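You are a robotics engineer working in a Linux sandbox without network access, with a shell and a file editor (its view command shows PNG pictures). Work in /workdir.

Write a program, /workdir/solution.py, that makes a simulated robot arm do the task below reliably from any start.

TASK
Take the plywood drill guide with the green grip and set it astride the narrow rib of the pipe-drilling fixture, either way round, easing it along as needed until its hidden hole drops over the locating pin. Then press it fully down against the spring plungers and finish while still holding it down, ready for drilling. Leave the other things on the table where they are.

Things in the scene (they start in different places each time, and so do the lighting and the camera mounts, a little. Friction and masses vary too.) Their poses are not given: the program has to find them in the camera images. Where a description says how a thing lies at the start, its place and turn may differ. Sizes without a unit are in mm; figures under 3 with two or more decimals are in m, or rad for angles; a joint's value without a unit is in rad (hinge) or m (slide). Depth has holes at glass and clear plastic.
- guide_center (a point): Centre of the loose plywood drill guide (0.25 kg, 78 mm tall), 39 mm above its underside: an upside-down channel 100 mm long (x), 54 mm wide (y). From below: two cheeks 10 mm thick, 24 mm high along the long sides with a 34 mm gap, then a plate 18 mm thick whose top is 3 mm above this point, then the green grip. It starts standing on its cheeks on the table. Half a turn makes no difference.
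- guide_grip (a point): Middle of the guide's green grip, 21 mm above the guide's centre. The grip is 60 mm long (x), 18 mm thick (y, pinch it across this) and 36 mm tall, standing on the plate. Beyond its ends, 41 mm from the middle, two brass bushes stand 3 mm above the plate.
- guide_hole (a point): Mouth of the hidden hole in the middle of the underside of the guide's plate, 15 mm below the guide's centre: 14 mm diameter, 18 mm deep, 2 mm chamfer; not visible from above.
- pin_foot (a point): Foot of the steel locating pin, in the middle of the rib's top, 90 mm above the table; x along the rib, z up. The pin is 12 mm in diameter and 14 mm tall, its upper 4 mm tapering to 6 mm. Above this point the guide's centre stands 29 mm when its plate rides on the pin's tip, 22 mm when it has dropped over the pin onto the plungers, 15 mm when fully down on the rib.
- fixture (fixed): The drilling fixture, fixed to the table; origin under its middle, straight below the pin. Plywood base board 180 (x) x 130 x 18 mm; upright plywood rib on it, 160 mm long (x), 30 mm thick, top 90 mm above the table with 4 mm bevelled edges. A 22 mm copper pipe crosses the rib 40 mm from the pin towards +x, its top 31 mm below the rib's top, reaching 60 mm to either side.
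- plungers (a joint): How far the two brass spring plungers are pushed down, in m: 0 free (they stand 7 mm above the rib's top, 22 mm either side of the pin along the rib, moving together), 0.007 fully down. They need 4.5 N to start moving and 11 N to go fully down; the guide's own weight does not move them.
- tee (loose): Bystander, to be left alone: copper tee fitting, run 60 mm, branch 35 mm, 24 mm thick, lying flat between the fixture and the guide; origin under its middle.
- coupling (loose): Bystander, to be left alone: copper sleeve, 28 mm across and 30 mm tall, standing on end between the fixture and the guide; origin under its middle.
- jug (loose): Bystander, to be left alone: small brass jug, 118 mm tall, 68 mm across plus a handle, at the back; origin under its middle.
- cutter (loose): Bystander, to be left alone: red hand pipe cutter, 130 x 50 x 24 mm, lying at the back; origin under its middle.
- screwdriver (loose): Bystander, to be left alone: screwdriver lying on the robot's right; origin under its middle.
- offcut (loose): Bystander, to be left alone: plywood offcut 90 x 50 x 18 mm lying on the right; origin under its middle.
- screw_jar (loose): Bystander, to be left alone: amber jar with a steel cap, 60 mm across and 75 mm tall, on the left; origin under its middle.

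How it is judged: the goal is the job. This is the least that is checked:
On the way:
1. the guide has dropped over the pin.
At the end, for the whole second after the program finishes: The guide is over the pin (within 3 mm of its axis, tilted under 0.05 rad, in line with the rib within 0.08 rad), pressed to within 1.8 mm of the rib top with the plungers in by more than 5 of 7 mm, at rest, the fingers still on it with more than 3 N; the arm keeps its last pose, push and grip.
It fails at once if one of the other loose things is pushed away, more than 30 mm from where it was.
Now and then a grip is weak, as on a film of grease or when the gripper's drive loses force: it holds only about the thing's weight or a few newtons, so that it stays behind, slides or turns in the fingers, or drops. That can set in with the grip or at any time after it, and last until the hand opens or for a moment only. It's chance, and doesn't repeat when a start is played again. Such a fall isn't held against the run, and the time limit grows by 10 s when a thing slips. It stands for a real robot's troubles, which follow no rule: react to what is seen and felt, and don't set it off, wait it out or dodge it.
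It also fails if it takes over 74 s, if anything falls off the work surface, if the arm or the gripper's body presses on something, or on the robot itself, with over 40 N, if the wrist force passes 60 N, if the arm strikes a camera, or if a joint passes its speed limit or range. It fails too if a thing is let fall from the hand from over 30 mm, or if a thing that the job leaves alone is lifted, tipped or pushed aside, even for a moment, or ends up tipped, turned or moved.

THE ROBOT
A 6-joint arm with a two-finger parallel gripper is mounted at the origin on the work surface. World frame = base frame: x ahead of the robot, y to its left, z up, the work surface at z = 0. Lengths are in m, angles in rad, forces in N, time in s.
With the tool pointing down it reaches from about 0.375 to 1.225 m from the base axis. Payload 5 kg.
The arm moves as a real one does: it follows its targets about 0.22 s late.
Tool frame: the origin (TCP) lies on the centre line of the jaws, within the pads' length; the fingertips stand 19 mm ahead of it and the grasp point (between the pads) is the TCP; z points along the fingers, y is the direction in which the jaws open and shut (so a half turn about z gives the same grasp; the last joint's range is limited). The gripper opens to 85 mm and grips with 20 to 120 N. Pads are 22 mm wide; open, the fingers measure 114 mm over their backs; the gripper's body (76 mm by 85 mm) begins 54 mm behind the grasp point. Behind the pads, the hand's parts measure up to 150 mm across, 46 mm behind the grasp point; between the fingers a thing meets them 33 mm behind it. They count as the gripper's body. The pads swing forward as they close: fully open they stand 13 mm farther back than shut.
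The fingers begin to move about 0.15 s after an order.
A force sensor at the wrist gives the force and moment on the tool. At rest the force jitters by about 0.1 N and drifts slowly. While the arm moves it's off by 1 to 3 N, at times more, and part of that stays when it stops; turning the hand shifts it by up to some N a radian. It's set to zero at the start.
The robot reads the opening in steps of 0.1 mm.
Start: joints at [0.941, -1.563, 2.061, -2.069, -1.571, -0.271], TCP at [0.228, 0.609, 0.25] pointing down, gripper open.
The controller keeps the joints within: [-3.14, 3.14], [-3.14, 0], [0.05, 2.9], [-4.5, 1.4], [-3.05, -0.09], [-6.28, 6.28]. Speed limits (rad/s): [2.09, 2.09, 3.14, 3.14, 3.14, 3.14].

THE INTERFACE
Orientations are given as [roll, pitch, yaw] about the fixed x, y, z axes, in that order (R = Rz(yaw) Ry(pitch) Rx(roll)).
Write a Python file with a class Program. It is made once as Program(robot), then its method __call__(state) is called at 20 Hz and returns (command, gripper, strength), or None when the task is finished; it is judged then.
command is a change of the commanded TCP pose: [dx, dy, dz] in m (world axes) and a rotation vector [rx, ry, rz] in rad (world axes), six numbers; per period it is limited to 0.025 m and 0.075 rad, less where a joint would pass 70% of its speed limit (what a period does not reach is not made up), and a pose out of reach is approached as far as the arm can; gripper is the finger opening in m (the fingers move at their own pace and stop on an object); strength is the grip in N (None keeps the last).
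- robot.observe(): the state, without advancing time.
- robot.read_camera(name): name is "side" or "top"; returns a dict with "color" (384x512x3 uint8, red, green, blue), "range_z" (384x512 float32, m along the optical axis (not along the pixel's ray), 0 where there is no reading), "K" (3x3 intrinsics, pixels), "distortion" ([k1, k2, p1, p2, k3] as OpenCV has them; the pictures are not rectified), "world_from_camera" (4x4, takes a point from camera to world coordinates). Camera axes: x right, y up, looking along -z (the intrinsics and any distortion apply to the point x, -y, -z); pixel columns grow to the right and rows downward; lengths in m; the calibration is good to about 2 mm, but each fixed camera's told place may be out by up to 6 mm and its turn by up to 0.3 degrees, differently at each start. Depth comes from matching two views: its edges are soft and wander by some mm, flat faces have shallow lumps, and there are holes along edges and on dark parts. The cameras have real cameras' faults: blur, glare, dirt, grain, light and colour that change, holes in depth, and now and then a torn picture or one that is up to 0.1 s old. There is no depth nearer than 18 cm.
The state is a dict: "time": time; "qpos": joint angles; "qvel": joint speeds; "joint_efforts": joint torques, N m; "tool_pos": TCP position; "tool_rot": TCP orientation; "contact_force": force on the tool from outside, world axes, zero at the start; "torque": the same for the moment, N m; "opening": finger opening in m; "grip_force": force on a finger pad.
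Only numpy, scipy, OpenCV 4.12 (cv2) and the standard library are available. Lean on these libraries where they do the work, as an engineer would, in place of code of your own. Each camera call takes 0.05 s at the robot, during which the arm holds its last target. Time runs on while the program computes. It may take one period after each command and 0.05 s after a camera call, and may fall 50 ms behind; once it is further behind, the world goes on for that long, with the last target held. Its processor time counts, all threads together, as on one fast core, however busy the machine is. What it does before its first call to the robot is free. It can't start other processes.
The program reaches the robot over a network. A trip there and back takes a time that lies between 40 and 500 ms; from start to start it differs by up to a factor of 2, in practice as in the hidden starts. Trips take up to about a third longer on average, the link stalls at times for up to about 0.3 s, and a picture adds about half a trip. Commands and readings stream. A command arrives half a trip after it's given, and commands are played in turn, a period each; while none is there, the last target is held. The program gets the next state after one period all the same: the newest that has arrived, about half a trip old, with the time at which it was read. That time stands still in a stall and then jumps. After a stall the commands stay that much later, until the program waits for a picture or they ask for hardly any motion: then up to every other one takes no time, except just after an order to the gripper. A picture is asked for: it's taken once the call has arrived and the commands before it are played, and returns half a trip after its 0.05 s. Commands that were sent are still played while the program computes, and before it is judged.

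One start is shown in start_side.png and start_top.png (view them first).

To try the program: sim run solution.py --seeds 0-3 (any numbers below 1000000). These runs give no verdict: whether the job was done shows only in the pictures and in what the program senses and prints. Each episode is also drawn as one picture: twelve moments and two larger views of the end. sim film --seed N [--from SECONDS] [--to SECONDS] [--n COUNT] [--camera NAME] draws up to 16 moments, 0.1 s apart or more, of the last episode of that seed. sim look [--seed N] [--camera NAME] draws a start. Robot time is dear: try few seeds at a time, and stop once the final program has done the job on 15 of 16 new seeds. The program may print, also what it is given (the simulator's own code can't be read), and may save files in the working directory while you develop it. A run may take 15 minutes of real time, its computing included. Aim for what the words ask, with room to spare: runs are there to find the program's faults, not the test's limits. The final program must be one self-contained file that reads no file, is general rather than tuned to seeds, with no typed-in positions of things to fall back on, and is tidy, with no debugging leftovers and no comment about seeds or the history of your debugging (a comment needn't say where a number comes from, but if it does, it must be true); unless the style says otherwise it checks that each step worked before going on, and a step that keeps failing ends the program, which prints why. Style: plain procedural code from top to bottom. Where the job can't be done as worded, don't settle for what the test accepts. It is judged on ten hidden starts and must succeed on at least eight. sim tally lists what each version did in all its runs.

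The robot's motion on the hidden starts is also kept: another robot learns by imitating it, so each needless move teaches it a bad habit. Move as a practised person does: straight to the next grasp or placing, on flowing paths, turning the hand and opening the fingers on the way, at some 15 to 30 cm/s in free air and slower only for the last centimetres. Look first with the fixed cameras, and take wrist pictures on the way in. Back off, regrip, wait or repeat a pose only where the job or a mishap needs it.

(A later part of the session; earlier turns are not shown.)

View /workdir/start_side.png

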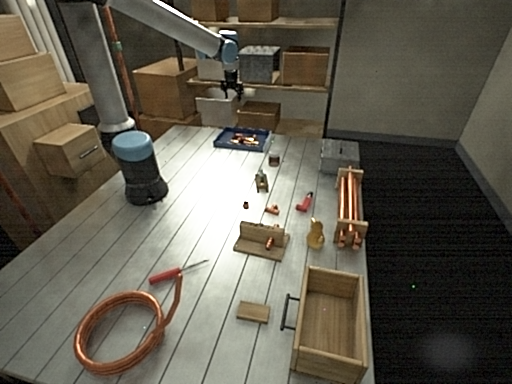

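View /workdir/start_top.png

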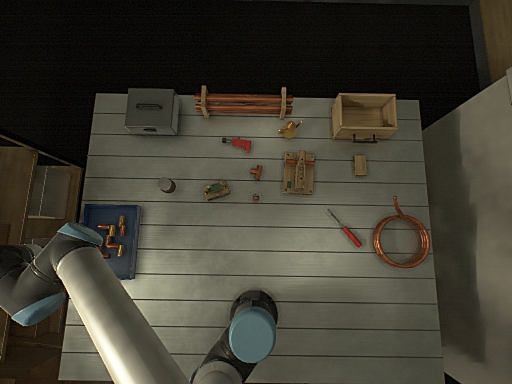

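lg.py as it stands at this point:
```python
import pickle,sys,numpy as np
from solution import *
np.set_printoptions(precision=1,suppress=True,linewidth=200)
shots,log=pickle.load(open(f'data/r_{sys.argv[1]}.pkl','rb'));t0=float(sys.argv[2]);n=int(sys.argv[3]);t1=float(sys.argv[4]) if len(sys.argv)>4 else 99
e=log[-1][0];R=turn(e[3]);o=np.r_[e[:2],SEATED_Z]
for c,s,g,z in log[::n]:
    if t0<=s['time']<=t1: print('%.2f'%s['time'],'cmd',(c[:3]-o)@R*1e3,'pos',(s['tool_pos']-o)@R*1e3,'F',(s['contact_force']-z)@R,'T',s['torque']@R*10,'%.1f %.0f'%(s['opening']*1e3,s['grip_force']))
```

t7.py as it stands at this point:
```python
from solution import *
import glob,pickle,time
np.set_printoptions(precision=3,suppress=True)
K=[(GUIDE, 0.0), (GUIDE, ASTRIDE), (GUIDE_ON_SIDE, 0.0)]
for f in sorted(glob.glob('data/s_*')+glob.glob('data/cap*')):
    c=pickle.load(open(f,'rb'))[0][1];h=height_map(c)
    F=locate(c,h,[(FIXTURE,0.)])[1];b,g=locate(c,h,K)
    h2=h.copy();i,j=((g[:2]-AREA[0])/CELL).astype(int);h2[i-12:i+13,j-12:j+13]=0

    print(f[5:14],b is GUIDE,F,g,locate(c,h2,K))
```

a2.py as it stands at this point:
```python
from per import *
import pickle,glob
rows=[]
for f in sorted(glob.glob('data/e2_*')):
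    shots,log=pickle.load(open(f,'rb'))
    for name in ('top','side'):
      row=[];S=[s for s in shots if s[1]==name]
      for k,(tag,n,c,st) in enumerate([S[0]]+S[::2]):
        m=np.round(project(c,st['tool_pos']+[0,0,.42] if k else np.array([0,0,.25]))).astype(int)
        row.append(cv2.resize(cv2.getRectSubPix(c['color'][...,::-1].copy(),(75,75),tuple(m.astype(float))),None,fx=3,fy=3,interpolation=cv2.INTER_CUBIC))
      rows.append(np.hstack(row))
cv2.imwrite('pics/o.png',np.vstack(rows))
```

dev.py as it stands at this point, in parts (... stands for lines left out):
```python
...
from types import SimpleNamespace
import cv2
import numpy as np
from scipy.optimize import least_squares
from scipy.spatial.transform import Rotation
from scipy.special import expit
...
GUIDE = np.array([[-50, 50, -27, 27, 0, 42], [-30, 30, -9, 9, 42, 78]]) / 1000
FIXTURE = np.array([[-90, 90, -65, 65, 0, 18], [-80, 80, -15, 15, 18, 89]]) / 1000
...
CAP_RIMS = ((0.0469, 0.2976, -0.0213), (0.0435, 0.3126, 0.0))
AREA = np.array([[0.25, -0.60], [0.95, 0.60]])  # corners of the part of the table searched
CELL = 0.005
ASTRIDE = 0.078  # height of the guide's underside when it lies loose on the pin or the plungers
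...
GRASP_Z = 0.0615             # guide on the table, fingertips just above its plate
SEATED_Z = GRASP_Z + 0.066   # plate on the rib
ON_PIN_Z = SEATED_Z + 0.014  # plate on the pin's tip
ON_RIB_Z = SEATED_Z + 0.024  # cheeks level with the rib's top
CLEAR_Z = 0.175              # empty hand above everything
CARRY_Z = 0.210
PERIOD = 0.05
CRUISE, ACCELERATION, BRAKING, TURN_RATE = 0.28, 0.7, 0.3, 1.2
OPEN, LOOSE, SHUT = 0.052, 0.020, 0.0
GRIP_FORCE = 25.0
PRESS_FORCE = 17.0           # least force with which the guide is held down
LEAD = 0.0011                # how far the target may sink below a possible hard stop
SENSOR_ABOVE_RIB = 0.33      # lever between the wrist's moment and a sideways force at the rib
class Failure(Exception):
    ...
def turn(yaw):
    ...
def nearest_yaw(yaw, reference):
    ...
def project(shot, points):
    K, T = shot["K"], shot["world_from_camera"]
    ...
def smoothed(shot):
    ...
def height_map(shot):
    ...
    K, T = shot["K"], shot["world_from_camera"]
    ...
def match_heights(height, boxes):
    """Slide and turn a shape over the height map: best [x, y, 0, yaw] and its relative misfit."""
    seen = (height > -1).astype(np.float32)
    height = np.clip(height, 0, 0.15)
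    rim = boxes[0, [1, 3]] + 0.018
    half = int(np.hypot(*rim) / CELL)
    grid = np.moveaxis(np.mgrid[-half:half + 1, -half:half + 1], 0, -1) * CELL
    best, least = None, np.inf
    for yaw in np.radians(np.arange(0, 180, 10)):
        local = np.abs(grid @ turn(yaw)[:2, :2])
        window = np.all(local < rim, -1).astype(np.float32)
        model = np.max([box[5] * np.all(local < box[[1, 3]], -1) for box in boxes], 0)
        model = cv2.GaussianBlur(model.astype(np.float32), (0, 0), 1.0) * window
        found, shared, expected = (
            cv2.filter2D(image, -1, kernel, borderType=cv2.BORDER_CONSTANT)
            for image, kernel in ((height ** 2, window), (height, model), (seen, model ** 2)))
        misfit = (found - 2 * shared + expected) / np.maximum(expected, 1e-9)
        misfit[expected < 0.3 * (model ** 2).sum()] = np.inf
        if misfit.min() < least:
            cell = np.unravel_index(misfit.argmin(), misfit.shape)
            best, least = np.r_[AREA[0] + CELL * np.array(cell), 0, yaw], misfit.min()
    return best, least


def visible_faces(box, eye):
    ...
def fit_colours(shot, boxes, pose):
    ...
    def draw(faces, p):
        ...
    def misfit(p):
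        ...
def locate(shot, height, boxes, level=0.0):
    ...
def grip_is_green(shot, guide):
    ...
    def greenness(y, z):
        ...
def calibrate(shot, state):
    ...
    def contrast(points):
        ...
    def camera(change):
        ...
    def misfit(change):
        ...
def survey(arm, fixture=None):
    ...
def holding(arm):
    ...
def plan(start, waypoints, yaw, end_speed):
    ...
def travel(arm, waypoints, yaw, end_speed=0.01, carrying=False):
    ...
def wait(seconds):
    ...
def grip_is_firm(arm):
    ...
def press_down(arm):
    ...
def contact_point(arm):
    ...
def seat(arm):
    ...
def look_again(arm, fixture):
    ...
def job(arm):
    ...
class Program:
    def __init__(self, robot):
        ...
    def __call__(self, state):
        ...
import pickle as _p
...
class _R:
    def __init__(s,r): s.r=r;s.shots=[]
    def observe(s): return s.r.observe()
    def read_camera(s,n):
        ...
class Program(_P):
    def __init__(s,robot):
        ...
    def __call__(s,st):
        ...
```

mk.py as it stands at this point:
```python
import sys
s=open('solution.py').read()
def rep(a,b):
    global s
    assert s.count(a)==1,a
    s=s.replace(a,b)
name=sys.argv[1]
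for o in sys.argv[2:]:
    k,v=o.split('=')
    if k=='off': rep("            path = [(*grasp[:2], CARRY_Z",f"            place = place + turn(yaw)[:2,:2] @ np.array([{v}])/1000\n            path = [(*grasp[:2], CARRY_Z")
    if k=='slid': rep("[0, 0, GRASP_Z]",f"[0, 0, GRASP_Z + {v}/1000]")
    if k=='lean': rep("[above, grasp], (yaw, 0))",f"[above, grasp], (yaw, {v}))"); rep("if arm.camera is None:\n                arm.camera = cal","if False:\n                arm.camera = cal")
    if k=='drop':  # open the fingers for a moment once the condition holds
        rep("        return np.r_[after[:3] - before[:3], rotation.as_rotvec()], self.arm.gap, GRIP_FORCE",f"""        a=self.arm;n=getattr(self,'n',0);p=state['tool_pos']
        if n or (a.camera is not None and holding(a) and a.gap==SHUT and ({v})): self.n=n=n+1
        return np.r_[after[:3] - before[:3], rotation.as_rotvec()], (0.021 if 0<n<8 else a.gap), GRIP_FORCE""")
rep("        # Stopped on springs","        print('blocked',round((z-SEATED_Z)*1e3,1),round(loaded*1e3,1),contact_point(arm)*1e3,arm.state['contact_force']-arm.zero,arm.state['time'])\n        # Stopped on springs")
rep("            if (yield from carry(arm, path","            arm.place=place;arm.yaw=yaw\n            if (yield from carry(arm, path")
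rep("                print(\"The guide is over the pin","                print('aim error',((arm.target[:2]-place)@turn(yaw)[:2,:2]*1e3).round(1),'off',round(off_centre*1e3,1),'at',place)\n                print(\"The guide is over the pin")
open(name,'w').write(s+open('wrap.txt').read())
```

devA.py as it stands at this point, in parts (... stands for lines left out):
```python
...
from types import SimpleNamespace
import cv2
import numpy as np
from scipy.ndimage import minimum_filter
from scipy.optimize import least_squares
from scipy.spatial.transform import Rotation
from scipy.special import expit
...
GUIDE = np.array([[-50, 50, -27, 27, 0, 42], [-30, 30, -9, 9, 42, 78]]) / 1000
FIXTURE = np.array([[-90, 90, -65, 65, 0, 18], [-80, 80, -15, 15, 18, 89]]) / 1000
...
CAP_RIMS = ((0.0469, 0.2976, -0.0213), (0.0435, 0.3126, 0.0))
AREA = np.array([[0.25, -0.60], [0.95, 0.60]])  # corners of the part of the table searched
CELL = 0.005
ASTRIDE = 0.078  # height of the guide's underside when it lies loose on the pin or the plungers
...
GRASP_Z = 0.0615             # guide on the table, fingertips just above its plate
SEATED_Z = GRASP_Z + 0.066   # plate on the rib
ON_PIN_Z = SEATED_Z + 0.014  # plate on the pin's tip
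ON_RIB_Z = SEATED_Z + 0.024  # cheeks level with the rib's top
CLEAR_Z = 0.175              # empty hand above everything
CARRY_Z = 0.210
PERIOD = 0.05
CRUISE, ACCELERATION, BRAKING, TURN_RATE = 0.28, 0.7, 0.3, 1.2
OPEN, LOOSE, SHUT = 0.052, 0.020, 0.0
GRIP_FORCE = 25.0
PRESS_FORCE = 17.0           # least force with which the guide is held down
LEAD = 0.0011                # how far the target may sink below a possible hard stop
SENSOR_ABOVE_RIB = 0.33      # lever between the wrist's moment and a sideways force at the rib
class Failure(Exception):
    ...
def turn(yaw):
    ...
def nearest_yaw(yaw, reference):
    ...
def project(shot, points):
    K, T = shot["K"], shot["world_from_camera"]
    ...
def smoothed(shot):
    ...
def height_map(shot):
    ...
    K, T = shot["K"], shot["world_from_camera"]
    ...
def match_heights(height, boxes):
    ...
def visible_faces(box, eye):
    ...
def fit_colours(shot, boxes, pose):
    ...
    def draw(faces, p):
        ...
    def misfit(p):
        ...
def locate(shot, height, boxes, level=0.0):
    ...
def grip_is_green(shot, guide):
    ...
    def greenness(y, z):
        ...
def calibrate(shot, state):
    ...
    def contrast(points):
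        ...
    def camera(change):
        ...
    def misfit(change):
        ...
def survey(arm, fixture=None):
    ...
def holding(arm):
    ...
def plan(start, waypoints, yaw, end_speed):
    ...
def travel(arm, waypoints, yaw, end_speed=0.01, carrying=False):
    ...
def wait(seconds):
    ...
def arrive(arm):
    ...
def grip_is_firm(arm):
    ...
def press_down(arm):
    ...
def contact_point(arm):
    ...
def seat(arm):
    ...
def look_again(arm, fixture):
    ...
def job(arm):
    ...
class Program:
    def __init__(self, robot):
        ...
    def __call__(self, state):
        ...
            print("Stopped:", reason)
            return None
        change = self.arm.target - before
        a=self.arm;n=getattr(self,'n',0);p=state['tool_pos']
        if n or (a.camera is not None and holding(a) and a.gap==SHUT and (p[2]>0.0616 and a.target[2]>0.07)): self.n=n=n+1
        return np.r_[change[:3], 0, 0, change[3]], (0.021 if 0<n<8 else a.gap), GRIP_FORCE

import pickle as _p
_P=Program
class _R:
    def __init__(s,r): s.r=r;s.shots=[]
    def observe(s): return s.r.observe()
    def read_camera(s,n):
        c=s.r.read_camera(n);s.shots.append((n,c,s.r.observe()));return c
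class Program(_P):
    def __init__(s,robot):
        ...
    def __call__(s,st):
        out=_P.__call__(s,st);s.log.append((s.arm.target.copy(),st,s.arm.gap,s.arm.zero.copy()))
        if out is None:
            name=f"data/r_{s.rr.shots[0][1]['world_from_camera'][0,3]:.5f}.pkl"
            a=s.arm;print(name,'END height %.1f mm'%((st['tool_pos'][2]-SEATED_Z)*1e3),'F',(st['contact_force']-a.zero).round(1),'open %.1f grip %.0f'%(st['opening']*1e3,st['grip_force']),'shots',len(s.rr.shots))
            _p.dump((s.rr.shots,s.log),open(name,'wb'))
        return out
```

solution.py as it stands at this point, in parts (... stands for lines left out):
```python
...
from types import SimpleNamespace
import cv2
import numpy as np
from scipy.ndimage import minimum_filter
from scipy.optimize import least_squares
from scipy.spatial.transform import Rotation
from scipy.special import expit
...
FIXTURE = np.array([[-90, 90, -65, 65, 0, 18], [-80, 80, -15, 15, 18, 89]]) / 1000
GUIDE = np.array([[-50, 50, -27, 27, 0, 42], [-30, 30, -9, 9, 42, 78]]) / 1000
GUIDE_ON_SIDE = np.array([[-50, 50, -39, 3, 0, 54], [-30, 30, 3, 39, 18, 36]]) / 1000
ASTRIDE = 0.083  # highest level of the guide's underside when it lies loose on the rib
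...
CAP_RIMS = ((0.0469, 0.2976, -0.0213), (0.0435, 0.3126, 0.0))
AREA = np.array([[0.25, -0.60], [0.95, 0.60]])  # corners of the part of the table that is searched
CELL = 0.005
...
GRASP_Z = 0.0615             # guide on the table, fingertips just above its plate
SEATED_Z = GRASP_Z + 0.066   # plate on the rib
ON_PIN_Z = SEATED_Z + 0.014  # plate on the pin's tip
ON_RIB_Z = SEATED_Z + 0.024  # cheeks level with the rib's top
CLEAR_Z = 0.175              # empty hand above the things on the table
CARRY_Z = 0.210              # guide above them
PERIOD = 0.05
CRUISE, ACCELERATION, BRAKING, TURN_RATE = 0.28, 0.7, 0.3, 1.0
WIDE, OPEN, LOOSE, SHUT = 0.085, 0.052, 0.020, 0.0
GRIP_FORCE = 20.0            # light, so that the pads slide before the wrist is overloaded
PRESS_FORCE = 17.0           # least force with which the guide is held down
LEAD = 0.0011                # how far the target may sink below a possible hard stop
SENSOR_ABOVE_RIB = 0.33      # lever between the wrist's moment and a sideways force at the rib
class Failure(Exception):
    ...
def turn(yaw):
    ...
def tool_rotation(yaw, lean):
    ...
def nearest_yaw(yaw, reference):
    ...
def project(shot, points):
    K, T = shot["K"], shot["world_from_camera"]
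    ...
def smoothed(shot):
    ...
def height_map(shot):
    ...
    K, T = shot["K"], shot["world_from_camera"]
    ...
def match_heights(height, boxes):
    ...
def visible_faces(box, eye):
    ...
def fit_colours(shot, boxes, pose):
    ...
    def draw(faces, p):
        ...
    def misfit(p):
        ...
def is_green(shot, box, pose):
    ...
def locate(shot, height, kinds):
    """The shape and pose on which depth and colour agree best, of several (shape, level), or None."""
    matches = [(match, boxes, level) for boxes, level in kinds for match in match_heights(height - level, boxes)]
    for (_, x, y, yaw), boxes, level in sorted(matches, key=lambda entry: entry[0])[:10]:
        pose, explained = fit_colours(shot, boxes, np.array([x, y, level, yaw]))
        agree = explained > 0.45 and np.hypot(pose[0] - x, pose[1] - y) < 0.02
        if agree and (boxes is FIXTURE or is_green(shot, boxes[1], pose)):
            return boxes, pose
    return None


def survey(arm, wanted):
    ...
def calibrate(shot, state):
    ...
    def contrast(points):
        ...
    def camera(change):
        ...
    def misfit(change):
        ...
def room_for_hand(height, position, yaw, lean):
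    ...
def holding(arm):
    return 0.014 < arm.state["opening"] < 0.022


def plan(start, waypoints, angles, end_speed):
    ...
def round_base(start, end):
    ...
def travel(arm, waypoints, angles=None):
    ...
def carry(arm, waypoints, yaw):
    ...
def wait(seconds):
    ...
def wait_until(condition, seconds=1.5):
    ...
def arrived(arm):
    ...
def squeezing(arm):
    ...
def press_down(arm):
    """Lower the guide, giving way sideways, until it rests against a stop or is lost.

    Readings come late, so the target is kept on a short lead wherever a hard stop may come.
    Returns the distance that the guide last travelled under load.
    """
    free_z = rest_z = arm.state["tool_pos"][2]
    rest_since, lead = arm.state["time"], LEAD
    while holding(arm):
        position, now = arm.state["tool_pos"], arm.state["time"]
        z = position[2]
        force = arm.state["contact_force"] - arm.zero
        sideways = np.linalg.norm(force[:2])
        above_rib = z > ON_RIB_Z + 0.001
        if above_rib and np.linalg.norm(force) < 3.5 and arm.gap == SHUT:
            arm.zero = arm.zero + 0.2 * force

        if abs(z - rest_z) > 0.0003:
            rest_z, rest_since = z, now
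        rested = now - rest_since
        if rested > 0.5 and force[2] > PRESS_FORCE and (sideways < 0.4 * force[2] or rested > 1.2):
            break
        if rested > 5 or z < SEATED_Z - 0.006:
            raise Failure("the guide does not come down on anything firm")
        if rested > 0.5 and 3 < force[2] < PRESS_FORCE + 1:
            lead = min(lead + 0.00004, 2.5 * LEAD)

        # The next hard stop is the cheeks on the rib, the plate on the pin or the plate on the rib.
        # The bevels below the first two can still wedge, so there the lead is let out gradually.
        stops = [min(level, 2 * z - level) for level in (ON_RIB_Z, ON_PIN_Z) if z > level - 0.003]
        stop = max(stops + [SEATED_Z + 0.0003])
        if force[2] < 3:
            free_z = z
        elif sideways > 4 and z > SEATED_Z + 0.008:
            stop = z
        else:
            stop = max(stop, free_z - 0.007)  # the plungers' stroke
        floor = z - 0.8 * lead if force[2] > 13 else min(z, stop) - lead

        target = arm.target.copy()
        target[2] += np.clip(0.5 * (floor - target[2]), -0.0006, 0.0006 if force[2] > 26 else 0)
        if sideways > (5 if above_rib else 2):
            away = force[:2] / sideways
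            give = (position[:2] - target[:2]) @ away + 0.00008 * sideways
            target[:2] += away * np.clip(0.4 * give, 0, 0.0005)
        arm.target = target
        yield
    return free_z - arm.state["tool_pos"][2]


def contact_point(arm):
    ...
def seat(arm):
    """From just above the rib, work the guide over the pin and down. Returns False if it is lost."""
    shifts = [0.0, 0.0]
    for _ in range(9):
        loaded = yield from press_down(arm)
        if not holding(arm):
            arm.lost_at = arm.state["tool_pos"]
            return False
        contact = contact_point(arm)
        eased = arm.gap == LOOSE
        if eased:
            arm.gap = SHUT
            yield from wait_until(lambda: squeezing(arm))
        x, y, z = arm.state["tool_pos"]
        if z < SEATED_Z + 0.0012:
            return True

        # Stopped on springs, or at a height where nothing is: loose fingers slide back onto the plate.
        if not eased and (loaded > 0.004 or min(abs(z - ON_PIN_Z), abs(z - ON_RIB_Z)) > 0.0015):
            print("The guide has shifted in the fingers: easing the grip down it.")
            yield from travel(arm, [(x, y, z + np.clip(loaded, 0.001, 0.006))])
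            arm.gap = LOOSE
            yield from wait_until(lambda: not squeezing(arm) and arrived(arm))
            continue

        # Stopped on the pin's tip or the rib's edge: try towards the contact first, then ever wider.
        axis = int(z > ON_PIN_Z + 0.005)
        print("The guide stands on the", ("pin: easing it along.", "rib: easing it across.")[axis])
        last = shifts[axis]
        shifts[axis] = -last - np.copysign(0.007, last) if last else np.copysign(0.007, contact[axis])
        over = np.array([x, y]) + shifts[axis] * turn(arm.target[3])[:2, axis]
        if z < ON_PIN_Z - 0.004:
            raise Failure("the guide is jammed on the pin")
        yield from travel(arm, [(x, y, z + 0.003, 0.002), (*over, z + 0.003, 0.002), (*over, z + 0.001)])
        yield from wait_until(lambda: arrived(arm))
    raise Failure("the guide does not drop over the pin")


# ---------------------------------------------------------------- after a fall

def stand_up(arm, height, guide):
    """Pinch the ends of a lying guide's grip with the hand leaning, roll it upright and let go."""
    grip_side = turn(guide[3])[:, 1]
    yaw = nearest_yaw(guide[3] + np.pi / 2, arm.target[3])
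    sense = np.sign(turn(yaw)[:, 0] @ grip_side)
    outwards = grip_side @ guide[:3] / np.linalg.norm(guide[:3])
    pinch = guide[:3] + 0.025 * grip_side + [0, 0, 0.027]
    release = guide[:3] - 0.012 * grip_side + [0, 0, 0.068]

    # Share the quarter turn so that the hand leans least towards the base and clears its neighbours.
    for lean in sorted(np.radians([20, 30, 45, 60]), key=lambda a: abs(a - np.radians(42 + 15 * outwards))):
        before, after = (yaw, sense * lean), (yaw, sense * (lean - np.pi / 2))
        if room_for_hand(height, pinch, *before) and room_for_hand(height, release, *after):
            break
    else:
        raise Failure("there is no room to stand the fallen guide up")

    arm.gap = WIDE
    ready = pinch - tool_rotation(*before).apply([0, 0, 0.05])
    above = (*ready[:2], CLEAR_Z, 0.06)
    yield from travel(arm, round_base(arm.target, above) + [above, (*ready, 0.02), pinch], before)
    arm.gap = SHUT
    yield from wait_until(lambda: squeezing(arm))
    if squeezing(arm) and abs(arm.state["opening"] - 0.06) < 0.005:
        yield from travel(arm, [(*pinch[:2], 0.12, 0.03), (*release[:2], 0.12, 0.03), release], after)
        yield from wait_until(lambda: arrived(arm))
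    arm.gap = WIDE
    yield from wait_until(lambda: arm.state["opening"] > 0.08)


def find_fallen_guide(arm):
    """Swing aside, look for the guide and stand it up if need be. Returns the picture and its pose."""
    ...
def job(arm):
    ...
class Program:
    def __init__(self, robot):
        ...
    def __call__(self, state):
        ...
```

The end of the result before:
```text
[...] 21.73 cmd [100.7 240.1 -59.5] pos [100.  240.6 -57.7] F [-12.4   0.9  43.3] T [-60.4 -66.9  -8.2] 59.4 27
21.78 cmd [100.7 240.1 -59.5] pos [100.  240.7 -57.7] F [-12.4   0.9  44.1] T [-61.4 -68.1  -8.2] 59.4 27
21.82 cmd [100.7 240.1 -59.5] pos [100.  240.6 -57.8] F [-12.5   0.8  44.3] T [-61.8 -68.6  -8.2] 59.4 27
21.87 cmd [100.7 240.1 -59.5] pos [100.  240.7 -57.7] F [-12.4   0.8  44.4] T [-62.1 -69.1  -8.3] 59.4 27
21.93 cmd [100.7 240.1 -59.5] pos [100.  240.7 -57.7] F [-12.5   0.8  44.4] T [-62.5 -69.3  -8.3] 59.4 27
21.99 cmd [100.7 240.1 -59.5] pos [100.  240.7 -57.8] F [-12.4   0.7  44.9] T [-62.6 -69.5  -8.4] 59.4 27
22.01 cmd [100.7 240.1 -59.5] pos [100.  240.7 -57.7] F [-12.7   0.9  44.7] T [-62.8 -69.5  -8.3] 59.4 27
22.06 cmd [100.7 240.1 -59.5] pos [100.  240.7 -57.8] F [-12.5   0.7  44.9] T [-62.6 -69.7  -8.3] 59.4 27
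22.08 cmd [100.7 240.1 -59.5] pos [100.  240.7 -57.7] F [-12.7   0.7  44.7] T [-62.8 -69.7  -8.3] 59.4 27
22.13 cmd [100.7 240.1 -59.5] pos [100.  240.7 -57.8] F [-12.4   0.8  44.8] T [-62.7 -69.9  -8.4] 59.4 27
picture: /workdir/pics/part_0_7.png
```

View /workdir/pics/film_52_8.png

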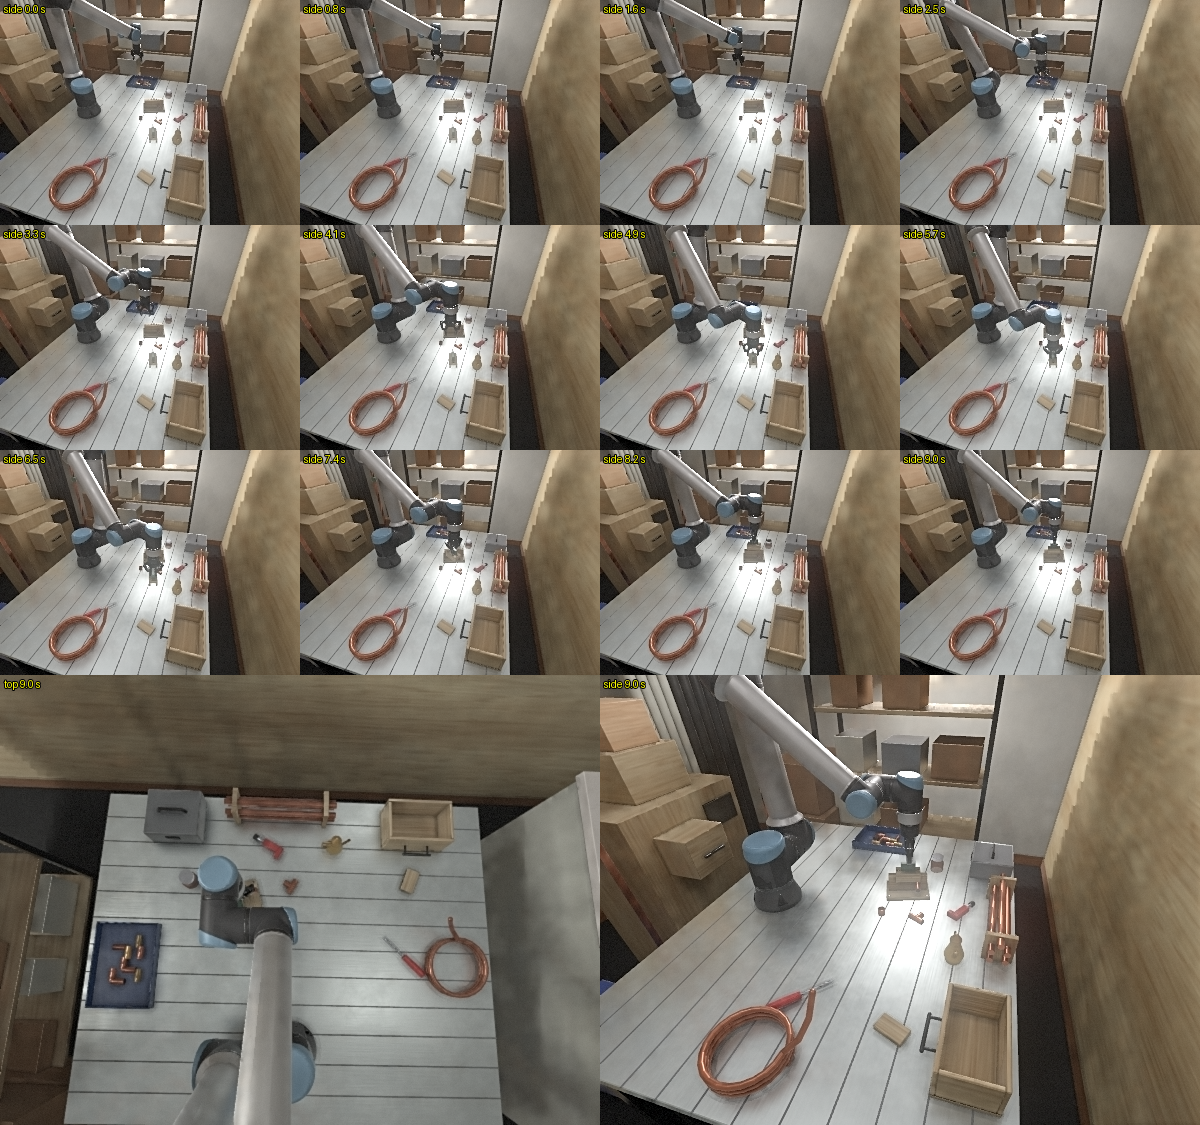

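```bash
cd /workdir; python3 - <<'E'
s=open('solution.py').read()
def rep(a,b):
    global s
    assert s.count(a)==1,a
    s=s.replace(a,b)
rep('''            give = (position[:2] - target[:2]) @ away + 0.00008 * sideways
''','''            give = (position[:2] - target[:2]) @ away + sideways * (0.00002 if bearing else 0.00008)
''')
rep('''        floor = z - 0.8 * lead if force[2] > 13 else min(z, stop) - lead
''','''        bearing = force[2] > 12  # more than the plungers take
        floor = z - 0.8 * lead if bearing else min(z, stop) - lead
''')
rep("(sideways < 0.4 * force[2] or rested > 1.2)","(sideways < 0.5 * force[2] or rested > 1.0)")
rep("[0, 0, 0.068]","[0, 0, 0.082]")
rep('''        yield from wait_until(lambda: arrived(arm))
    arm.gap = WIDE
''','''        yield from wait_until(lambda: arrived(arm))
        hanging = arm.state["contact_force"][2]
        while arm.state["contact_force"][2] < hanging + 3 and arm.target[2] > 0.058:
            sink = np.clip(arm.target[2] - arm.state["tool_pos"][2] + 0.0025, 0.00002, 0.0004)
            arm.target = arm.target - [0, 0, sink, 0, 0]
            yield
    arm.gap = WIDE
''')
rep('return 0.014 < arm.state["opening"] < 0.022','return 0.016 < arm.state["opening"] < 0.022')
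open('solution.py','w').write(s)
E
cat > t10.py <<'E'
from solution import *
import pickle,sys
K=[(GUIDE, 0.0), (GUIDE, ASTRIDE), (GUIDE_ON_SIDE, 0.0)];tiles=[]
for n in sys.argv[1:]:
    shots,log=pickle.load(open(f'data/r_{n}.pkl','rb'))
    for _,c,st in shots[2:]:
        h=height_map(c);r=locate(c,h,K)
        if r is None: print('none');continue
        b,p=r;print(b is GUIDE,p,[np.round(match_heights(h-l,bx)[0],3) for bx,l in K if match_heights(h-l,bx)])
        m=np.round(project(c,p[:3]+[0,0,.03])).astype(int)-25
        im=cv2.resize(c['color'][m[1]:m[1]+50,m[0]:m[0]+50,::-1],None,fx=8,fy=8,interpolation=cv2.INTER_CUBIC)
        eye=(c['world_from_camera'][:3,3]-p[:3])@turn(p[3])
        for bx in b:
            cv2.polylines(im,list(np.round((project(c,visible_faces(bx,eye)@turn(p[3]).T+p[:3])-m+.5)*8).astype(np.int32)),True,(255,0,255))
        tiles.append(im)
while len(tiles)%3:tiles.append(0*im)
cv2.imwrite('pics/o.png',np.vstack([np.hstack(tiles[i:i+3]) for i in range(0,len(tiles),3)]))
E
python3 t10.py 0.31668 0.29509 0.28152; python3 lg.py 0.31668 17.3 3 20.2
```

View /workdir/pics/o.png

```text
False [ 0.46804866 -0.06986176  0.          1.17236874] [array([ 0.087,  0.48 , -0.075,  1.222]), array([ 0.41 ,  0.77 , -0.53 ,  1.571]), array([ 0.086,  0.465, -0.07 ,  1.222])]
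True [ 0.50130131 -0.0832574   0.          1.14211452] [array([ 0.043,  0.5  , -0.085,  1.222]), array([ 0.495,  0.77 , -0.385,  1.396]), array([ 0.166,  0.49 , -0.08 ,  1.222])]
False [0.44847989 0.02109325 0.         2.63879039] [array([0.141, 0.64 , 0.4  , 0.524]), array([ 0.428,  0.775, -0.535,  1.571]), array([0.046, 0.45 , 0.02 , 2.618])]
True [0.45415959 0.03192232 0.         2.64629762] [array([0.037, 0.455, 0.03 , 2.618]), array([0.448, 0.905, 0.235, 0.524]), array([0.164, 0.46 , 0.045, 5.934])]
True [0.45488516 0.03167047 0.         2.65826324] [array([0.043, 0.455, 0.03 , 2.793]), array([0.456, 0.915, 0.215, 2.618]), array([0.166, 0.455, 0.045, 5.934])]
True [0.55893957 0.12536619 0.         0.78787872] [array([0.059, 0.56 , 0.125, 0.698]), array([0.474, 0.92 , 0.24 , 0.   ]), array([0.182, 0.555, 0.135, 0.524])]
17.33 cmd [131.1 215.  -96.2] pos [146.6 201.4 -31.4] F [-5.4 -0.9  2.6] T [-6.2 -8.7  0.9] 85.0 0
17.48 cmd [ 129.2  216.6 -100.5] pos [144.  204.5 -56.6] F [-4.9  1.6  0.9] T [-6.4 -8.7  1. ] 85.0 0
17.60 cmd [ 129.2  216.6 -100.5] pos [139.5 208.4 -73.4] F [-4.6  0.1  2. ] T [-6.4 -8.4  0.9] 85.0 0
17.77 cmd [ 129.2  216.6 -100.5] pos [133.6 213.2 -89.7] F [-6.9 -0.7  2. ] T [-6.1 -8.4  0.9] 85.0 0
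17.94 cmd [ 129.2  216.6 -100.5] pos [130.4 215.7 -97.6] F [-5.9  0.2  2.2] T [-6.1 -8.3  1.1] 85.0 0
18.08 cmd [ 129.2  216.6 -100.5] pos [129.6 216.3 -99.8] F [-6.2 -0.1  2.2] T [-6.1 -8.2  1.1] 75.1 0
18.23 cmd [129.2 216.6 -99.2] pos [ 129.2  216.7 -100.2] F [-4.2 -1.7  9.1] T [-3.6 -5.2  1.1] 59.4 23
18.38 cmd [129.2 216.6 -86.8] pos [ 129.2  216.6 -100.3] F [-3.2 -2.8 12.2] T [-3.2 -4.4  1.3] 59.4 24
18.51 cmd [129.2 216.6 -58.5] pos [ 129.1  216.7 -100.2] F [-3.2 -2.9 12.3] T [-3.3 -3.8  1.6] 59.4 24
18.68 cmd [128.8 216.9 -28.3] pos [129.2 216.6 -99.7] F [-6.3 -0.3 -1.1] T [ -9.1 -12.2   0.8] 59.4 22
18.82 cmd [125.4 219.8 -14.1] pos [129.4 216.5 -93.2] F [-6.6 -0.1 -1.1] T [ -9.4 -12.3   0.9] 59.4 22
18.98 cmd [122.5 222.1 -10.2] pos [129.  217.  -73.8] F [-5.3 -0.4 -1. ] T [ -9.4 -12.2   0.9] 59.4 22
19.13 cmd [120.2 224.   -8.6] pos [128.2 217.7 -44.9] F [-4.9 -0.2  1.6] T [ -9.1 -11.7   0.8] 59.4 22
19.29 cmd [118.1 225.7  -7.8] pos [125.6 220.  -25.4] F [-6.3 -0.5 -0.2] T [ -7.9 -10.2   1. ] 59.4 22
19.43 cmd [116.2 227.4  -7.5] pos [122.7 222.4 -16.8] F [-5.9 -0.4  0.7] T [-5.9 -7.6  0.9] 59.4 22
19.59 cmd [114.2 228.9  -7.5] pos [120.3 224.3 -12.3] F [-6.6 -0.9 -1.8] T [-3.4 -4.5  1.1] 59.4 22
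19.74 cmd [112.2 230.6  -7.7] pos [118.4 225.7 -10.3] F [-6.7  0.1 -1.8] T [-1.  -1.2  1.1] 59.4 22
19.88 cmd [110.1 232.3  -8.2] pos [116.8 227.   -9.3] F [-7.4  0.8 -2.2] T [1.4 1.9 1. ] 59.4 22
20.03 cmd [107.8 234.2  -9.5] pos [115.  228.3  -8.8] F [-7.6 -0.4 -2.5] T [4.  5.2 1.1] 59.4 22
20.19 cmd [104.8 236.7 -12.5] pos [113.1 229.9  -8.7] F [-7.6  1.1 -4.3] T [6.5 8.6 1.1] 59.4 22
```

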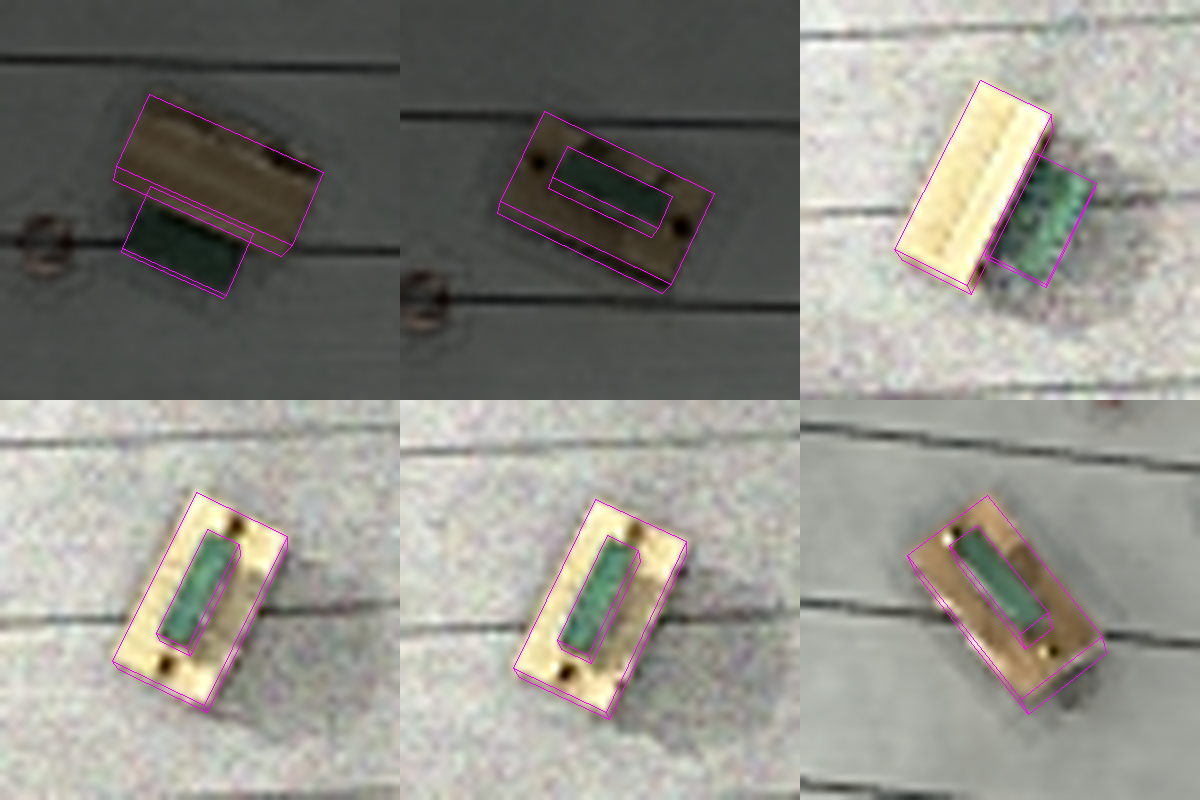

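```bash
cd /workdir; python3 - <<'E'
import pickle,numpy as np
np.set_printoptions(precision=1,suppress=True,linewidth=200)
for n in ('0.29509','0.28152','0.31668'):
  shots,log=pickle.load(open(f'data/r_{n}.pkl','rb'))
  for i in range(12,len(log)):
    if log[i-1][2]==0 and log[i][2]==0.052:
        print(n)
        for c,s,g,z in log[i-11:i-1]: print(round(s['time'],2),c[2].round(3),s['tool_pos']*1e3,s['contact_force'],round(s['opening']*1e3,1),round(s['grip_force'],1))
s=open('solution.py').read()
def rep(a,b):
    global s
    assert s.count(a)==1,a
    s=s.replace(a,b)
rep('''    for (_, x, y, yaw), boxes, level in sorted(matches, key=lambda entry: entry[0])[:10]:
        pose, explained = fit_colours(shot, boxes, np.array([x, y, level, yaw]))
        agree = explained > 0.45 and np.hypot(pose[0] - x, pose[1] - y) < 0.02
        if agree and (boxes is FIXTURE or is_green(shot, boxes[1], pose)):
            return boxes, pose
    return None
''','''    best, least = None, np.inf
    for (misfit, x, y, yaw), boxes, level in sorted(matches, key=lambda entry: entry[0])[:10]:
        if misfit > least:
            break
        pose, explained = fit_colours(shot, boxes, np.array([x, y, level, yaw]))
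        agree = explained > 0.45 and np.hypot(pose[0] - x, pose[1] - y) < 0.02
        cost = misfit + 0.5 * (1 - explained)
        if agree and cost < least and (boxes is FIXTURE or is_green(shot, boxes[1], pose)):
            best, least = (boxes, pose), cost
    return best
''')
open('solution.py','w').write(s)
E
python3 t10.py 0.31668 0.29509 0.28152 | cut -c1-70;  python3 t7.py | awk '{print $2,$NF}' | sort | uniq -c
```

```text
0.29509
5.92 0.21 [516.   54.2 209.6] [-1.3  0.1 -0.1] 18.3 0.0
5.97 0.21 [516.1  38.2 209.9] [ 1.1 -0.2 -0.2] 20.9 0.0
6.03 0.21 [516.1  22.2 210. ] [ 2.3 -0.3 -0.5] 21.0 0.0
6.07 0.21 [516.  13. 210.] [ 1.8 -2.1 -0.7] 21.0 0.0
6.12 0.21 [515.9  -0.7 210. ] [-0.4 -1.6 -1. ] 21.0 0.0
6.19 0.21 [515.8 -21.4 210. ] [-0.7  0.4 -0.9] 21.0 0.0
6.24 0.21 [515.8 -35.1 210. ] [-0.8 -0.2  0.6] 21.0 0.0
6.3 0.21 [515.7 -51.1 210. ] [-0.4 -0.7  0.2] 16.3 0.0
6.35 0.21 [515.6 -64.9 210.1] [-1.8 -0.5 -0.9] 8.9 0.0
6.4 0.21 [515.5 -78.7 210. ] [-2.4 -1.2 -1.4] 1.6 0.0
0.29509
25.82 0.173 [454.   32.   66.6] [-4.2 -1.9 -2.9] 17.7 19.5
25.88 0.185 [453.9  32.   70.6] [-4.  -1.8 -2.8] 17.7 19.5
25.93 0.195 [454.   32.   75.7] [-3.4 -1.3 -3.1] 17.6 19.5
25.96 0.202 [454.  32.  80.] [-3.8 -1.5 -2.6] 17.5 19.5
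26.02 0.207 [454.2  31.9  89.4] [-3.7 -1.5 -2.5] 17.3 19.5
26.07 0.209 [454.4  31.9  99.2] [-3.5 -2.1 -1.8] 14.7 0.0
26.07 0.21 [454.4  31.9  99.2] [-3.5 -2.1 -1.8] 14.7 0.0
26.07 0.21 [454.4  31.9  99.2] [-3.5 -2.1 -1.8] 14.7 0.0
26.23 0.21 [455.4  30.5 137.6] [-2.6 -1.3 -0.3] 0.0 0.0
26.27 0.21 [456.   28.4 150.6] [-3.9 -1.1 -0.3] 0.0 0.0
0.28152
4.38 0.103 [585.2 286.8  61.8] [ 0.6 -0.5 -1. ] 17.9 8.8
4.42 0.116 [585.1 286.9  62.6] [ 1.  -0.9 -1.1] 17.9 8.5
4.45 0.13 [585.1 286.8  63.3] [ 0.8  0.1 -1.7] 17.9 8.3
4.51 0.144 [585.1 286.8  65.8] [ 0.4 -0.3 -1.9] 17.9 7.6
4.58 0.158 [585.  286.8  71.5] [ 0.2 -0.2 -1.8] 17.9 6.2
4.63 0.171 [585.1 286.8  77.2] [-0.7  0.1 -2.2] 17.9 6.4
4.67 0.184 [585.1 286.8  83.1] [-0.7 -1.  -1.8] 17.8 8.3
4.72 0.194 [585.2 286.8  90.2] [ 0.1  0.  -0.6] 17.7 8.9
4.78 0.199 [585.3 286.9 103.2] [-0.1  1.5 -1.4] 12.5 0.0
4.83 0.203 [585.5 286.9 114.2] [-0.8 -0.5  0.3] 4.4 0.0
0.28152
8.22 0.21 [570.8 163.4 209.6] [ 2.1  0.2 -0.1] 19.1 0.0
8.25 0.21 [570.  156.9 209.7] [ 0.5 -2.6  0.3] 20.7 0.0
8.33 0.21 [567.4 135.9 210. ] [ 0.9 -0.3 -2.4] 21.0 0.0
8.38 0.21 [566.1 125.7 210.1] [-0.  -1.5 -3.3] 21.0 0.0
8.43 0.21 [564.5 113.8 210.1] [-0.6  0.4 -0.7] 21.0 0.0
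8.47 0.21 [563.1 102.1 210.1] [-1.1  0.3 -0.6] 21.0 0.0
8.53 0.21 [561.6  90.6 210.1] [-0.3 -0.4 -0.1] 21.0 0.0
8.58 0.21 [559.9  77.4 210.1] [ 0.7 -0.1  1.3] 18.6 0.0
8.62 0.21 [558.6  68.  210.1] [ 1.2 -0.9  1.4] 12.7 0.0
8.68 0.21 [557.   54.9 210.1] [ 0.5 -1.6 -1.3] 4.0 0.0
0.31668
6.0 0.13 [ 584.5 -149.9   62.1] [ 3.9 -0.8 -1.7] 17.8 16.9
6.04 0.143 [ 584.5 -149.8   63. ] [ 3.  -1.1 -2.1] 17.8 16.4
6.11 0.157 [ 584.4 -149.8   65.9] [ 3.2 -1.2 -1.4] 17.8 14.8
6.14 0.17 [ 584.4 -149.8   68.2] [ 3.3 -1.1 -2.2] 17.8 13.6
6.17 0.183 [ 584.5 -149.8   70.9] [ 3.4 -0.4 -0.7] 17.8 12.4
6.25 0.193 [ 584.5 -149.9   77.5] [ 2.2 -0.8 -1.7] 17.7 12.6
6.28 0.201 [ 584.5 -149.9   81.3] [ 3.1 -0.9 -2.9] 17.6 15.7
6.32 0.206 [ 584.5 -149.9   85.8] [ 5.   0.3 -3.5] 17.5 16.8
6.41 0.208 [ 584.6 -150.   102.3] [ 3.7 -1.2 -0.7] 12.5 0.0
6.44 0.21 [ 584.8 -150.   109.6] [ 2.6 -1.6 -0.3] 7.1 0.0
0.31668
10.26 0.21 [555.8 -24.7 209.9] [ 7.1  0.7 -0.1] 21.0 0.0
10.29 0.21 [554.6 -19.5 209.9] [5.7 2.3 2.9] 21.0 0.0
10.32 0.21 [553.4 -14.5 209.9] [ 7.   0.7 -0.6] 21.0 0.0
10.4 0.21 [550.9  -3.4 210. ] [6.3 3.1 0.5] 21.0 0.0
10.45 0.21 [549.2   3.9 210. ] [ 6.3  0.3 -0.4] 21.0 0.0
10.5 0.21 [547.5  11.1 210. ] [ 5.2  1.4 -1.4] 21.0 0.0
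10.54 0.21 [546.1  17.1 210. ] [ 5.7  1.6 -0.6] 19.6 0.0
10.57 0.21 [545.   21.9 210. ] [6.  0.3 0.1] 15.1 0.0
10.62 0.21 [543.3  29.1 210. ] [7.3 1.5 1. ] 7.7 0.0
10.71 0.21 [540.5  41.2 210. ] [7.2 1.3 0.6] 0.1 0.0
False [ 0.46804866 -0.06986176  0.          1.17236874] [array([ 0.087
True [ 0.50130131 -0.0832574   0.          1.14211452] [array([ 0.043,
False [0.44847989 0.02109325 0.         2.63879039] [array([0.141, 0.6
True [0.45415959 0.03192232 0.         2.64629762] [array([0.037, 0.45
True [0.45488516 0.03167047 0.         2.65826324] [array([0.043, 0.45
True [0.55893957 0.12536619 0.         0.78787872] [array([0.059, 0.56
     24 True None
```

```bash
cd /workdir; python3 - <<'E'
m=open('mk.py').read()
m=m.replace('''; rep("if arm.camera is None:\\n                arm.camera = cal","if False:\\n                arm.camera = cal")''','''; rep("arm.camera = calibrate(arm.robot.read_camera(\\"top\\"), arm.robot.observe())","arm.camera = shot['world_from_camera']")''')
m=m.replace("rep(\"        # Stopped on springs\"","""for o in sys.argv[2:]:
    if o.startswith('leave'): rep("    shifts = [0.0, 0.0]","    shifts = [0.0, 0.0]\\n    if not hasattr(arm,'left'):\\n        arm.left=1\\n        yield from wait(.8)\\n        arm.gap=OPEN\\n        yield from wait(.6)\\n        arm.lost_at=arm.state['tool_pos']\\n        return False")
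rep(\"        # Stopped on springs\"""")
open('mk.py','w').write(m)
E
python3 mk.py devA.py slid=5 lean=0.16; python3 mk.py devB.py "drop=p[2]>0.19"; python3 mk.py devC.py leave=1; sim run devA.py --seeds 3-4; sim run devB.py --seeds 8; sim run devC.py --seeds 5-6
```

```text
seed 3: stopped at 9.24 s: the force at the wrist passed 60 N (9.24 s, 0.28 s of it while the program computed)
  peaks (forces smoothed over 0.04 s; joint_speed as a share of its limit): {'wrist_N': 60.67, 'joint_speed': 0.23}
seed 4: ran (19.98 s, 0.28 s of it while the program computed)
  peaks (forces smoothed over 0.04 s; joint_speed as a share of its limit): {'wrist_N': 20.98, 'joint_speed': 0.42}
  printed:
    blocked 12.3 7.9 [-38.3847   2.1543] [-4.6758  0.631  17.6041] 13.3083
    The guide has shifted in the fingers: easing the grip down it.
    aim error [-3.1 -3. ] off -0.0 at [0.5884 0.1962]
    The guide is over the pin and held down.
    data/r_0.28578.pkl END height -0.6 mm F [ 0.4 -1.4 16. ] open 17.8 grip 27 shots 1
seed 3 drawn, picture: /workdir/pics/film_54_3.png
seed 4 drawn, picture: /workdir/pics/film_54_4.png
2 run
seed 8: ran (37.99 s, 1.41 s of it while the program computed)
  peaks (forces smoothed over 0.04 s; joint_speed as a share of its limit): {'wrist_N': 37.73, 'joint_speed': 0.54}
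  printed:
    The guide is not in the fingers: looking for it.
    The guide lies on its side: standing it up.
    aim error [ 0.4 -0.1] off 0.0 at [0.5071 0.1845]
    The guide is over the pin and held down.
    data/r_0.31668.pkl END height 0.2 mm F [-16.6  -3.1  30.8] open 17.8 grip 25 shots 4
seed 8 drawn, picture: /workdir/pics/film_55_8.png
1 run
seed 5: ran (28.97 s, 0.9 s of it while the program computed)
  peaks (forces smoothed over 0.04 s; joint_speed as a share of its limit): {'wrist_N': 28.65, 'joint_speed': 0.25}
  printed:
    The guide is not in the fingers: looking for it.
    blocked 11.0 7.6 [45.1068 -5.4637] [-14.5447   1.3331  26.1169] 23.225
    The guide has shifted in the fingers: easing the grip down it.
    aim error [-1.8 -1.1] off 0.0 at [ 0.5564 -0.1827]
    The guide is over the pin and held down.
    data/r_0.29468.pkl END height -0.8 mm F [-11.5   5.6  26.9] open 20.0 grip 12 shots 3
seed 6: ran (27.37 s, 0.96 s of it while the program computed)
  peaks (forces smoothed over 0.04 s; joint_speed as a share of its limit): {'wrist_N': 29.62, 'joint_speed': 0.26}
  printed:
    The guide is not in the fingers: looking for it.
    blocked 11.9 7.6 [25.3973  8.0939] [-11.1035   1.8442  23.5308] 21.5833
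    The guide has shifted in the fingers: easing the grip down it.
    aim error [-0.4  1.2] off 0.0 at [0.4798 0.2473]
    The guide is over the pin and held down.
    data/r_0.32184.pkl END height -0.8 mm F [-12.2  -2.8  26.7] open 20.0 grip 12 shots 3
seed 5 drawn, picture: /workdir/pics/film_57_5.png
seed 6 drawn, picture: /workdir/pics/film_57_6.png
2 run
```

```bash
cd /workdir; python3 - <<'E'
w=open('wrap.txt').read()
w=w.replace("        if out is None:\n","""        if np.linalg.norm(st['contact_force'])>30 or st['time']>7 and len(s.log)%3==0:
            _p.dump(([],[(c,{k:q[k] for k in q},g,z) for c,q,g,z in s.log[-60:]]),open('data/r_last.pkl','wb'))
        if out is None:
""")
open('wrap2.txt','w').write(w)
E
python3 mk.py devA.py slid=5 lean=0.16; python3 - <<'E'
s=open('/workdir/devA.py').read();s=s[:s.index("\nimport pickle as _p")]+open('/workdir/wrap2.txt').read();open('/workdir/devA.py','w').write(s)
E
sim run devA.py --seeds 3; python3 lg.py last 0 1 | tail -45; rm data/r_last.pkl
```

```text
seed 3: stopped at 9.23 s: the force at the wrist passed 60 N (9.23 s, 0.28 s of it while the program computed)
  peaks (forces smoothed over 0.04 s; joint_speed as a share of its limit): {'wrist_N': 60.15, 'joint_speed': 0.23}
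seed 3 drawn, picture: /workdir/pics/film_58_3.png
1 run
6.89 cmd [ 0.1 -1.4 49.3] pos [32.1 62.4 82.3] F [ 0.8 -1.5 -4.9] T [ 0.3 -0.8 -0.1] 17.6 26
6.94 cmd [ 0.1 -1.4 43.8] pos [27.5 53.  82.3] F [ 0.6 -0.3 -3. ] T [ 0.1 -0.5 -0.2] 17.6 26
6.97 cmd [ 0.1 -1.4 39. ] pos [24.4 46.6 82.2] F [ 1.1 -0.2 -2.8] T [-0.3 -0.  -0.2] 17.6 26
7.03 cmd [ 0.1 -1.4 34.9] pos [19.7 37.1 81.8] F [ 1.8 -3.2 -2.7] T [-0.7  0.2 -0.3] 17.6 26
7.07 cmd [ 0.1 -1.4 31.6] pos [16.  29.5 80.8] F [ 0.6 -2.6 -1.1] T [-1.2  0.5 -0.1] 17.6 26
7.13 cmd [ 0.1 -1.4 29. ] pos [10.7 18.7 77.6] F [ 1.5 -2.1 -4.3] T [-1.9  1.1 -0.2] 17.6 26
7.18 cmd [ 0.1 -1.4 27.3] pos [ 7.5 12.2 73.5] F [-0.6 -2.7 -2.3] T [-2.2  1.1 -0.2] 17.6 26
7.23 cmd [ 0.1 -1.4 26. ] pos [ 4.9  7.4 68.3] F [ 0.6 -3.  -2.7] T [-1.8  1.2 -0. ] 17.6 26
7.28 cmd [ 0.1 -1.4 25.4] pos [ 3.5  4.6 63.7] F [-0.8 -0.3 -0.3] T [-1.8  0.9 -0. ] 17.6 26
7.32 cmd [ 0.1 -1.4 24.8] pos [ 2.4  2.6 58.8] F [-0.9 -0.4  0.2] T [-1.2  0.7 -0.1] 17.6 26
7.32 cmd [ 0.1 -1.4 24.2] pos [ 2.4  2.6 58.8] F [-0.8 -0.3  0.1] T [-1.2  0.7 -0.1] 17.6 26
7.42 cmd [ 0.1 -1.4 23.6] pos [ 1.   0.1 47.8] F [-0.   0.5 -0.7] T [-0.8  0.4 -0.2] 17.6 26
7.48 cmd [ 0.1 -1.4 23.3] pos [ 0.5 -0.6 41.4] F [0.6 0.6 0.1] T [-0.5  0.3 -0.2] 17.6 26
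7.54 cmd [ 0.1 -1.4 23.1] pos [ 0.3 -0.9 36.7] F [ 0.5 -0.1 -0.3] T [-0.4  0.3 -0. ] 17.6 26
7.58 cmd [ 0.1 -1.4 23. ] pos [ 0.2 -1.  34.5] F [-0.1  0.3 -0.5] T [-0.4  0.2 -0.2] 17.6 26
7.63 cmd [ 0.1 -1.4 23. ] pos [ 0.1 -1.1 31.4] F [0.4 2.7 4.5] T [ 7.5  0.6 -0.8] 17.6 27
7.68 cmd [ 0.1 -1.4 22.9] pos [ 0.1 -1.  29.4] F [-0.2  4.8  2.2] T [16.6 -1.1 -1.8] 17.6 26
7.71 cmd [ 0.1 -1.  22.9] pos [ 0.  -0.9 28.5] F [-0.7  5.6  2.3] T [19.2  2.1 -1.6] 17.6 27
7.75 cmd [ 0.1 -0.7 22.9] pos [-0.1 -0.8 27.2] F [0.2 6.9 2.7] T [22.7 -0.9 -2.1] 17.6 27
7.79 cmd [ 0.1 -0.5 22.9] pos [-0.1 -0.7 26.2] F [-0.2  6.2  2.5] T [21.8 -0.3 -2.1] 17.6 27
7.89 cmd [ 0.1 -0.4 22.9] pos [-0.1 -0.7 24.5] F [0.  6.8 3.1] T [22.5 -0.4 -2.1] 17.6 27
7.94 cmd [ 0.1 -0.3 22.8] pos [-0.1 -0.7 23.9] F [-0.1  7.   3. ] T [22.9 -0.4 -2.2] 17.6 27
7.98 cmd [ 0.1 -0.2 22.3] pos [-0.1 -0.7 23.5] F [-0.1  7.   2.9] T [23.1 -0.4 -2.2] 17.6 27
8.04 cmd [ 0.1 -0.2 21.7] pos [-0.1 -0.8 23.1] F [0.2 7.1 3. ] T [23.2 -0.5 -2.2] 17.6 27
8.09 cmd [ 0.1 -0.2 21.1] pos [-0.1 -0.6 22.8] F [0.3 6.6 2.9] T [21.7 -0.3 -2.1] 17.6 27
8.14 cmd [ 0.1 -0.1 20.8] pos [-0.1 -0.6 22.7] F [0.2 5.9 2.7] T [19.2 -0.6 -1.8] 17.6 27
8.18 cmd [ 0.1 -0.1 20.5] pos [-0.1 -0.5 22.7] F [0.2 4.6 2.2] T [16.2 -0.4 -1.7] 17.6 27
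8.24 cmd [ 0.1 -0.1 20.4] pos [-0.1 -0.4 22.6] F [-0.   3.8  1.6] T [12.  -0.1 -1.2] 17.6 26
8.29 cmd [ 0.1 -0.1 20.3] pos [-0.1 -0.3 22.6] F [-0.2  3.   1.5] T [ 9.2  0.3 -1.1] 17.6 26
8.33 cmd [ 0.1 -0.1 20.2] pos [-0.1 -0.2 22.6] F [0.  2.3 1.2] T [ 7.3  0.5 -0.8] 17.6 26
8.37 cmd [ 0.1 -0.1 20.1] pos [-0.1 -0.2 22.5] F [-0.4  1.7  1.3] T [ 5.9  0.6 -0.7] 17.6 26
8.43 cmd [ 0.1 -0.1 19.8] pos [-0.1 -0.2 22.3] F [-0.1  1.1  1.2] T [ 4.2  0.4 -0.5] 17.6 26
8.47 cmd [ 0.1 -0.1 19.3] pos [-0.1 -0.1 22. ] F [-0.1  1.1  1. ] T [ 3.1  0.3 -0.4] 17.6 26
8.52 cmd [ 0.1 -0.1 18.8] pos [-0.  -0.1 21.6] F [0.2 0.8 0.8] T [ 1.8  0.4 -0.3] 17.6 26
8.57 cmd [ 0.1 -0.1 18.2] pos [-0.  -0.1 21.3] F [-0.   0.5  0.3] T [ 0.8  0.3 -0.2] 17.6 26
8.62 cmd [ 0.1 -0.1 17.6] pos [-0.1 -0.  20.9] F [-0.4  0.6  0.3] T [ 0.1  0.2 -0.1] 17.6 26
8.67 cmd [ 0.1 -0.1 17. ] pos [-0.1 -0.  20.6] F [-0.2  0.2  0.6] T [-0.1  0.1 -0.2] 17.6 26
8.72 cmd [ 0.1 -0.1 16.4] pos [-0.1  0.  20.4] F [-0.5  0.4  0.2] T [-0.2  0.2  0. ] 17.6 26
8.77 cmd [ 0.1 -0.1 15.8] pos [-0.1  0.  20.2] F [-0.3  0.5  0.8] T [-0.2  0.2 -0.2] 17.6 26
8.83 cmd [ 0.   0.  15.2] pos [ 0. -0. 20.] F [-1.5  1.7  6. ] T [ 4.2  3.8 -0.2] 17.6 27
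8.89 cmd [ 0.   0.  15.2] pos [ 0.1 -0.1 19.7] F [-3.5  4.7 13.5] T [14.2 11.7 -0.3] 17.6 28
8.92 cmd [ 0.   0.  15.2] pos [ 0.1 -0.1 19.7] F [-4.6  5.4 17.2] T [17.2 14.9 -0.5] 17.6 29
8.97 cmd [ 0.   0.  15.2] pos [ 0.3 -0.3 19.5] F [-7.4  9.1 25.5] T [28.7 24.3 -0.7] 17.6 30
9.01 cmd [ 0.   0.  15.8] pos [ 0.4 -0.3 19.3] F [-8.1 10.6 32.9] T [33.2 25.5 -1.1] 17.6 31
9.06 cmd [ 0.   0.  16.4] pos [ 0.6 -0.5 19.2] F [-8.7 13.7 41.2] T [41.2 26.8 -1.2] 17.6 32
```

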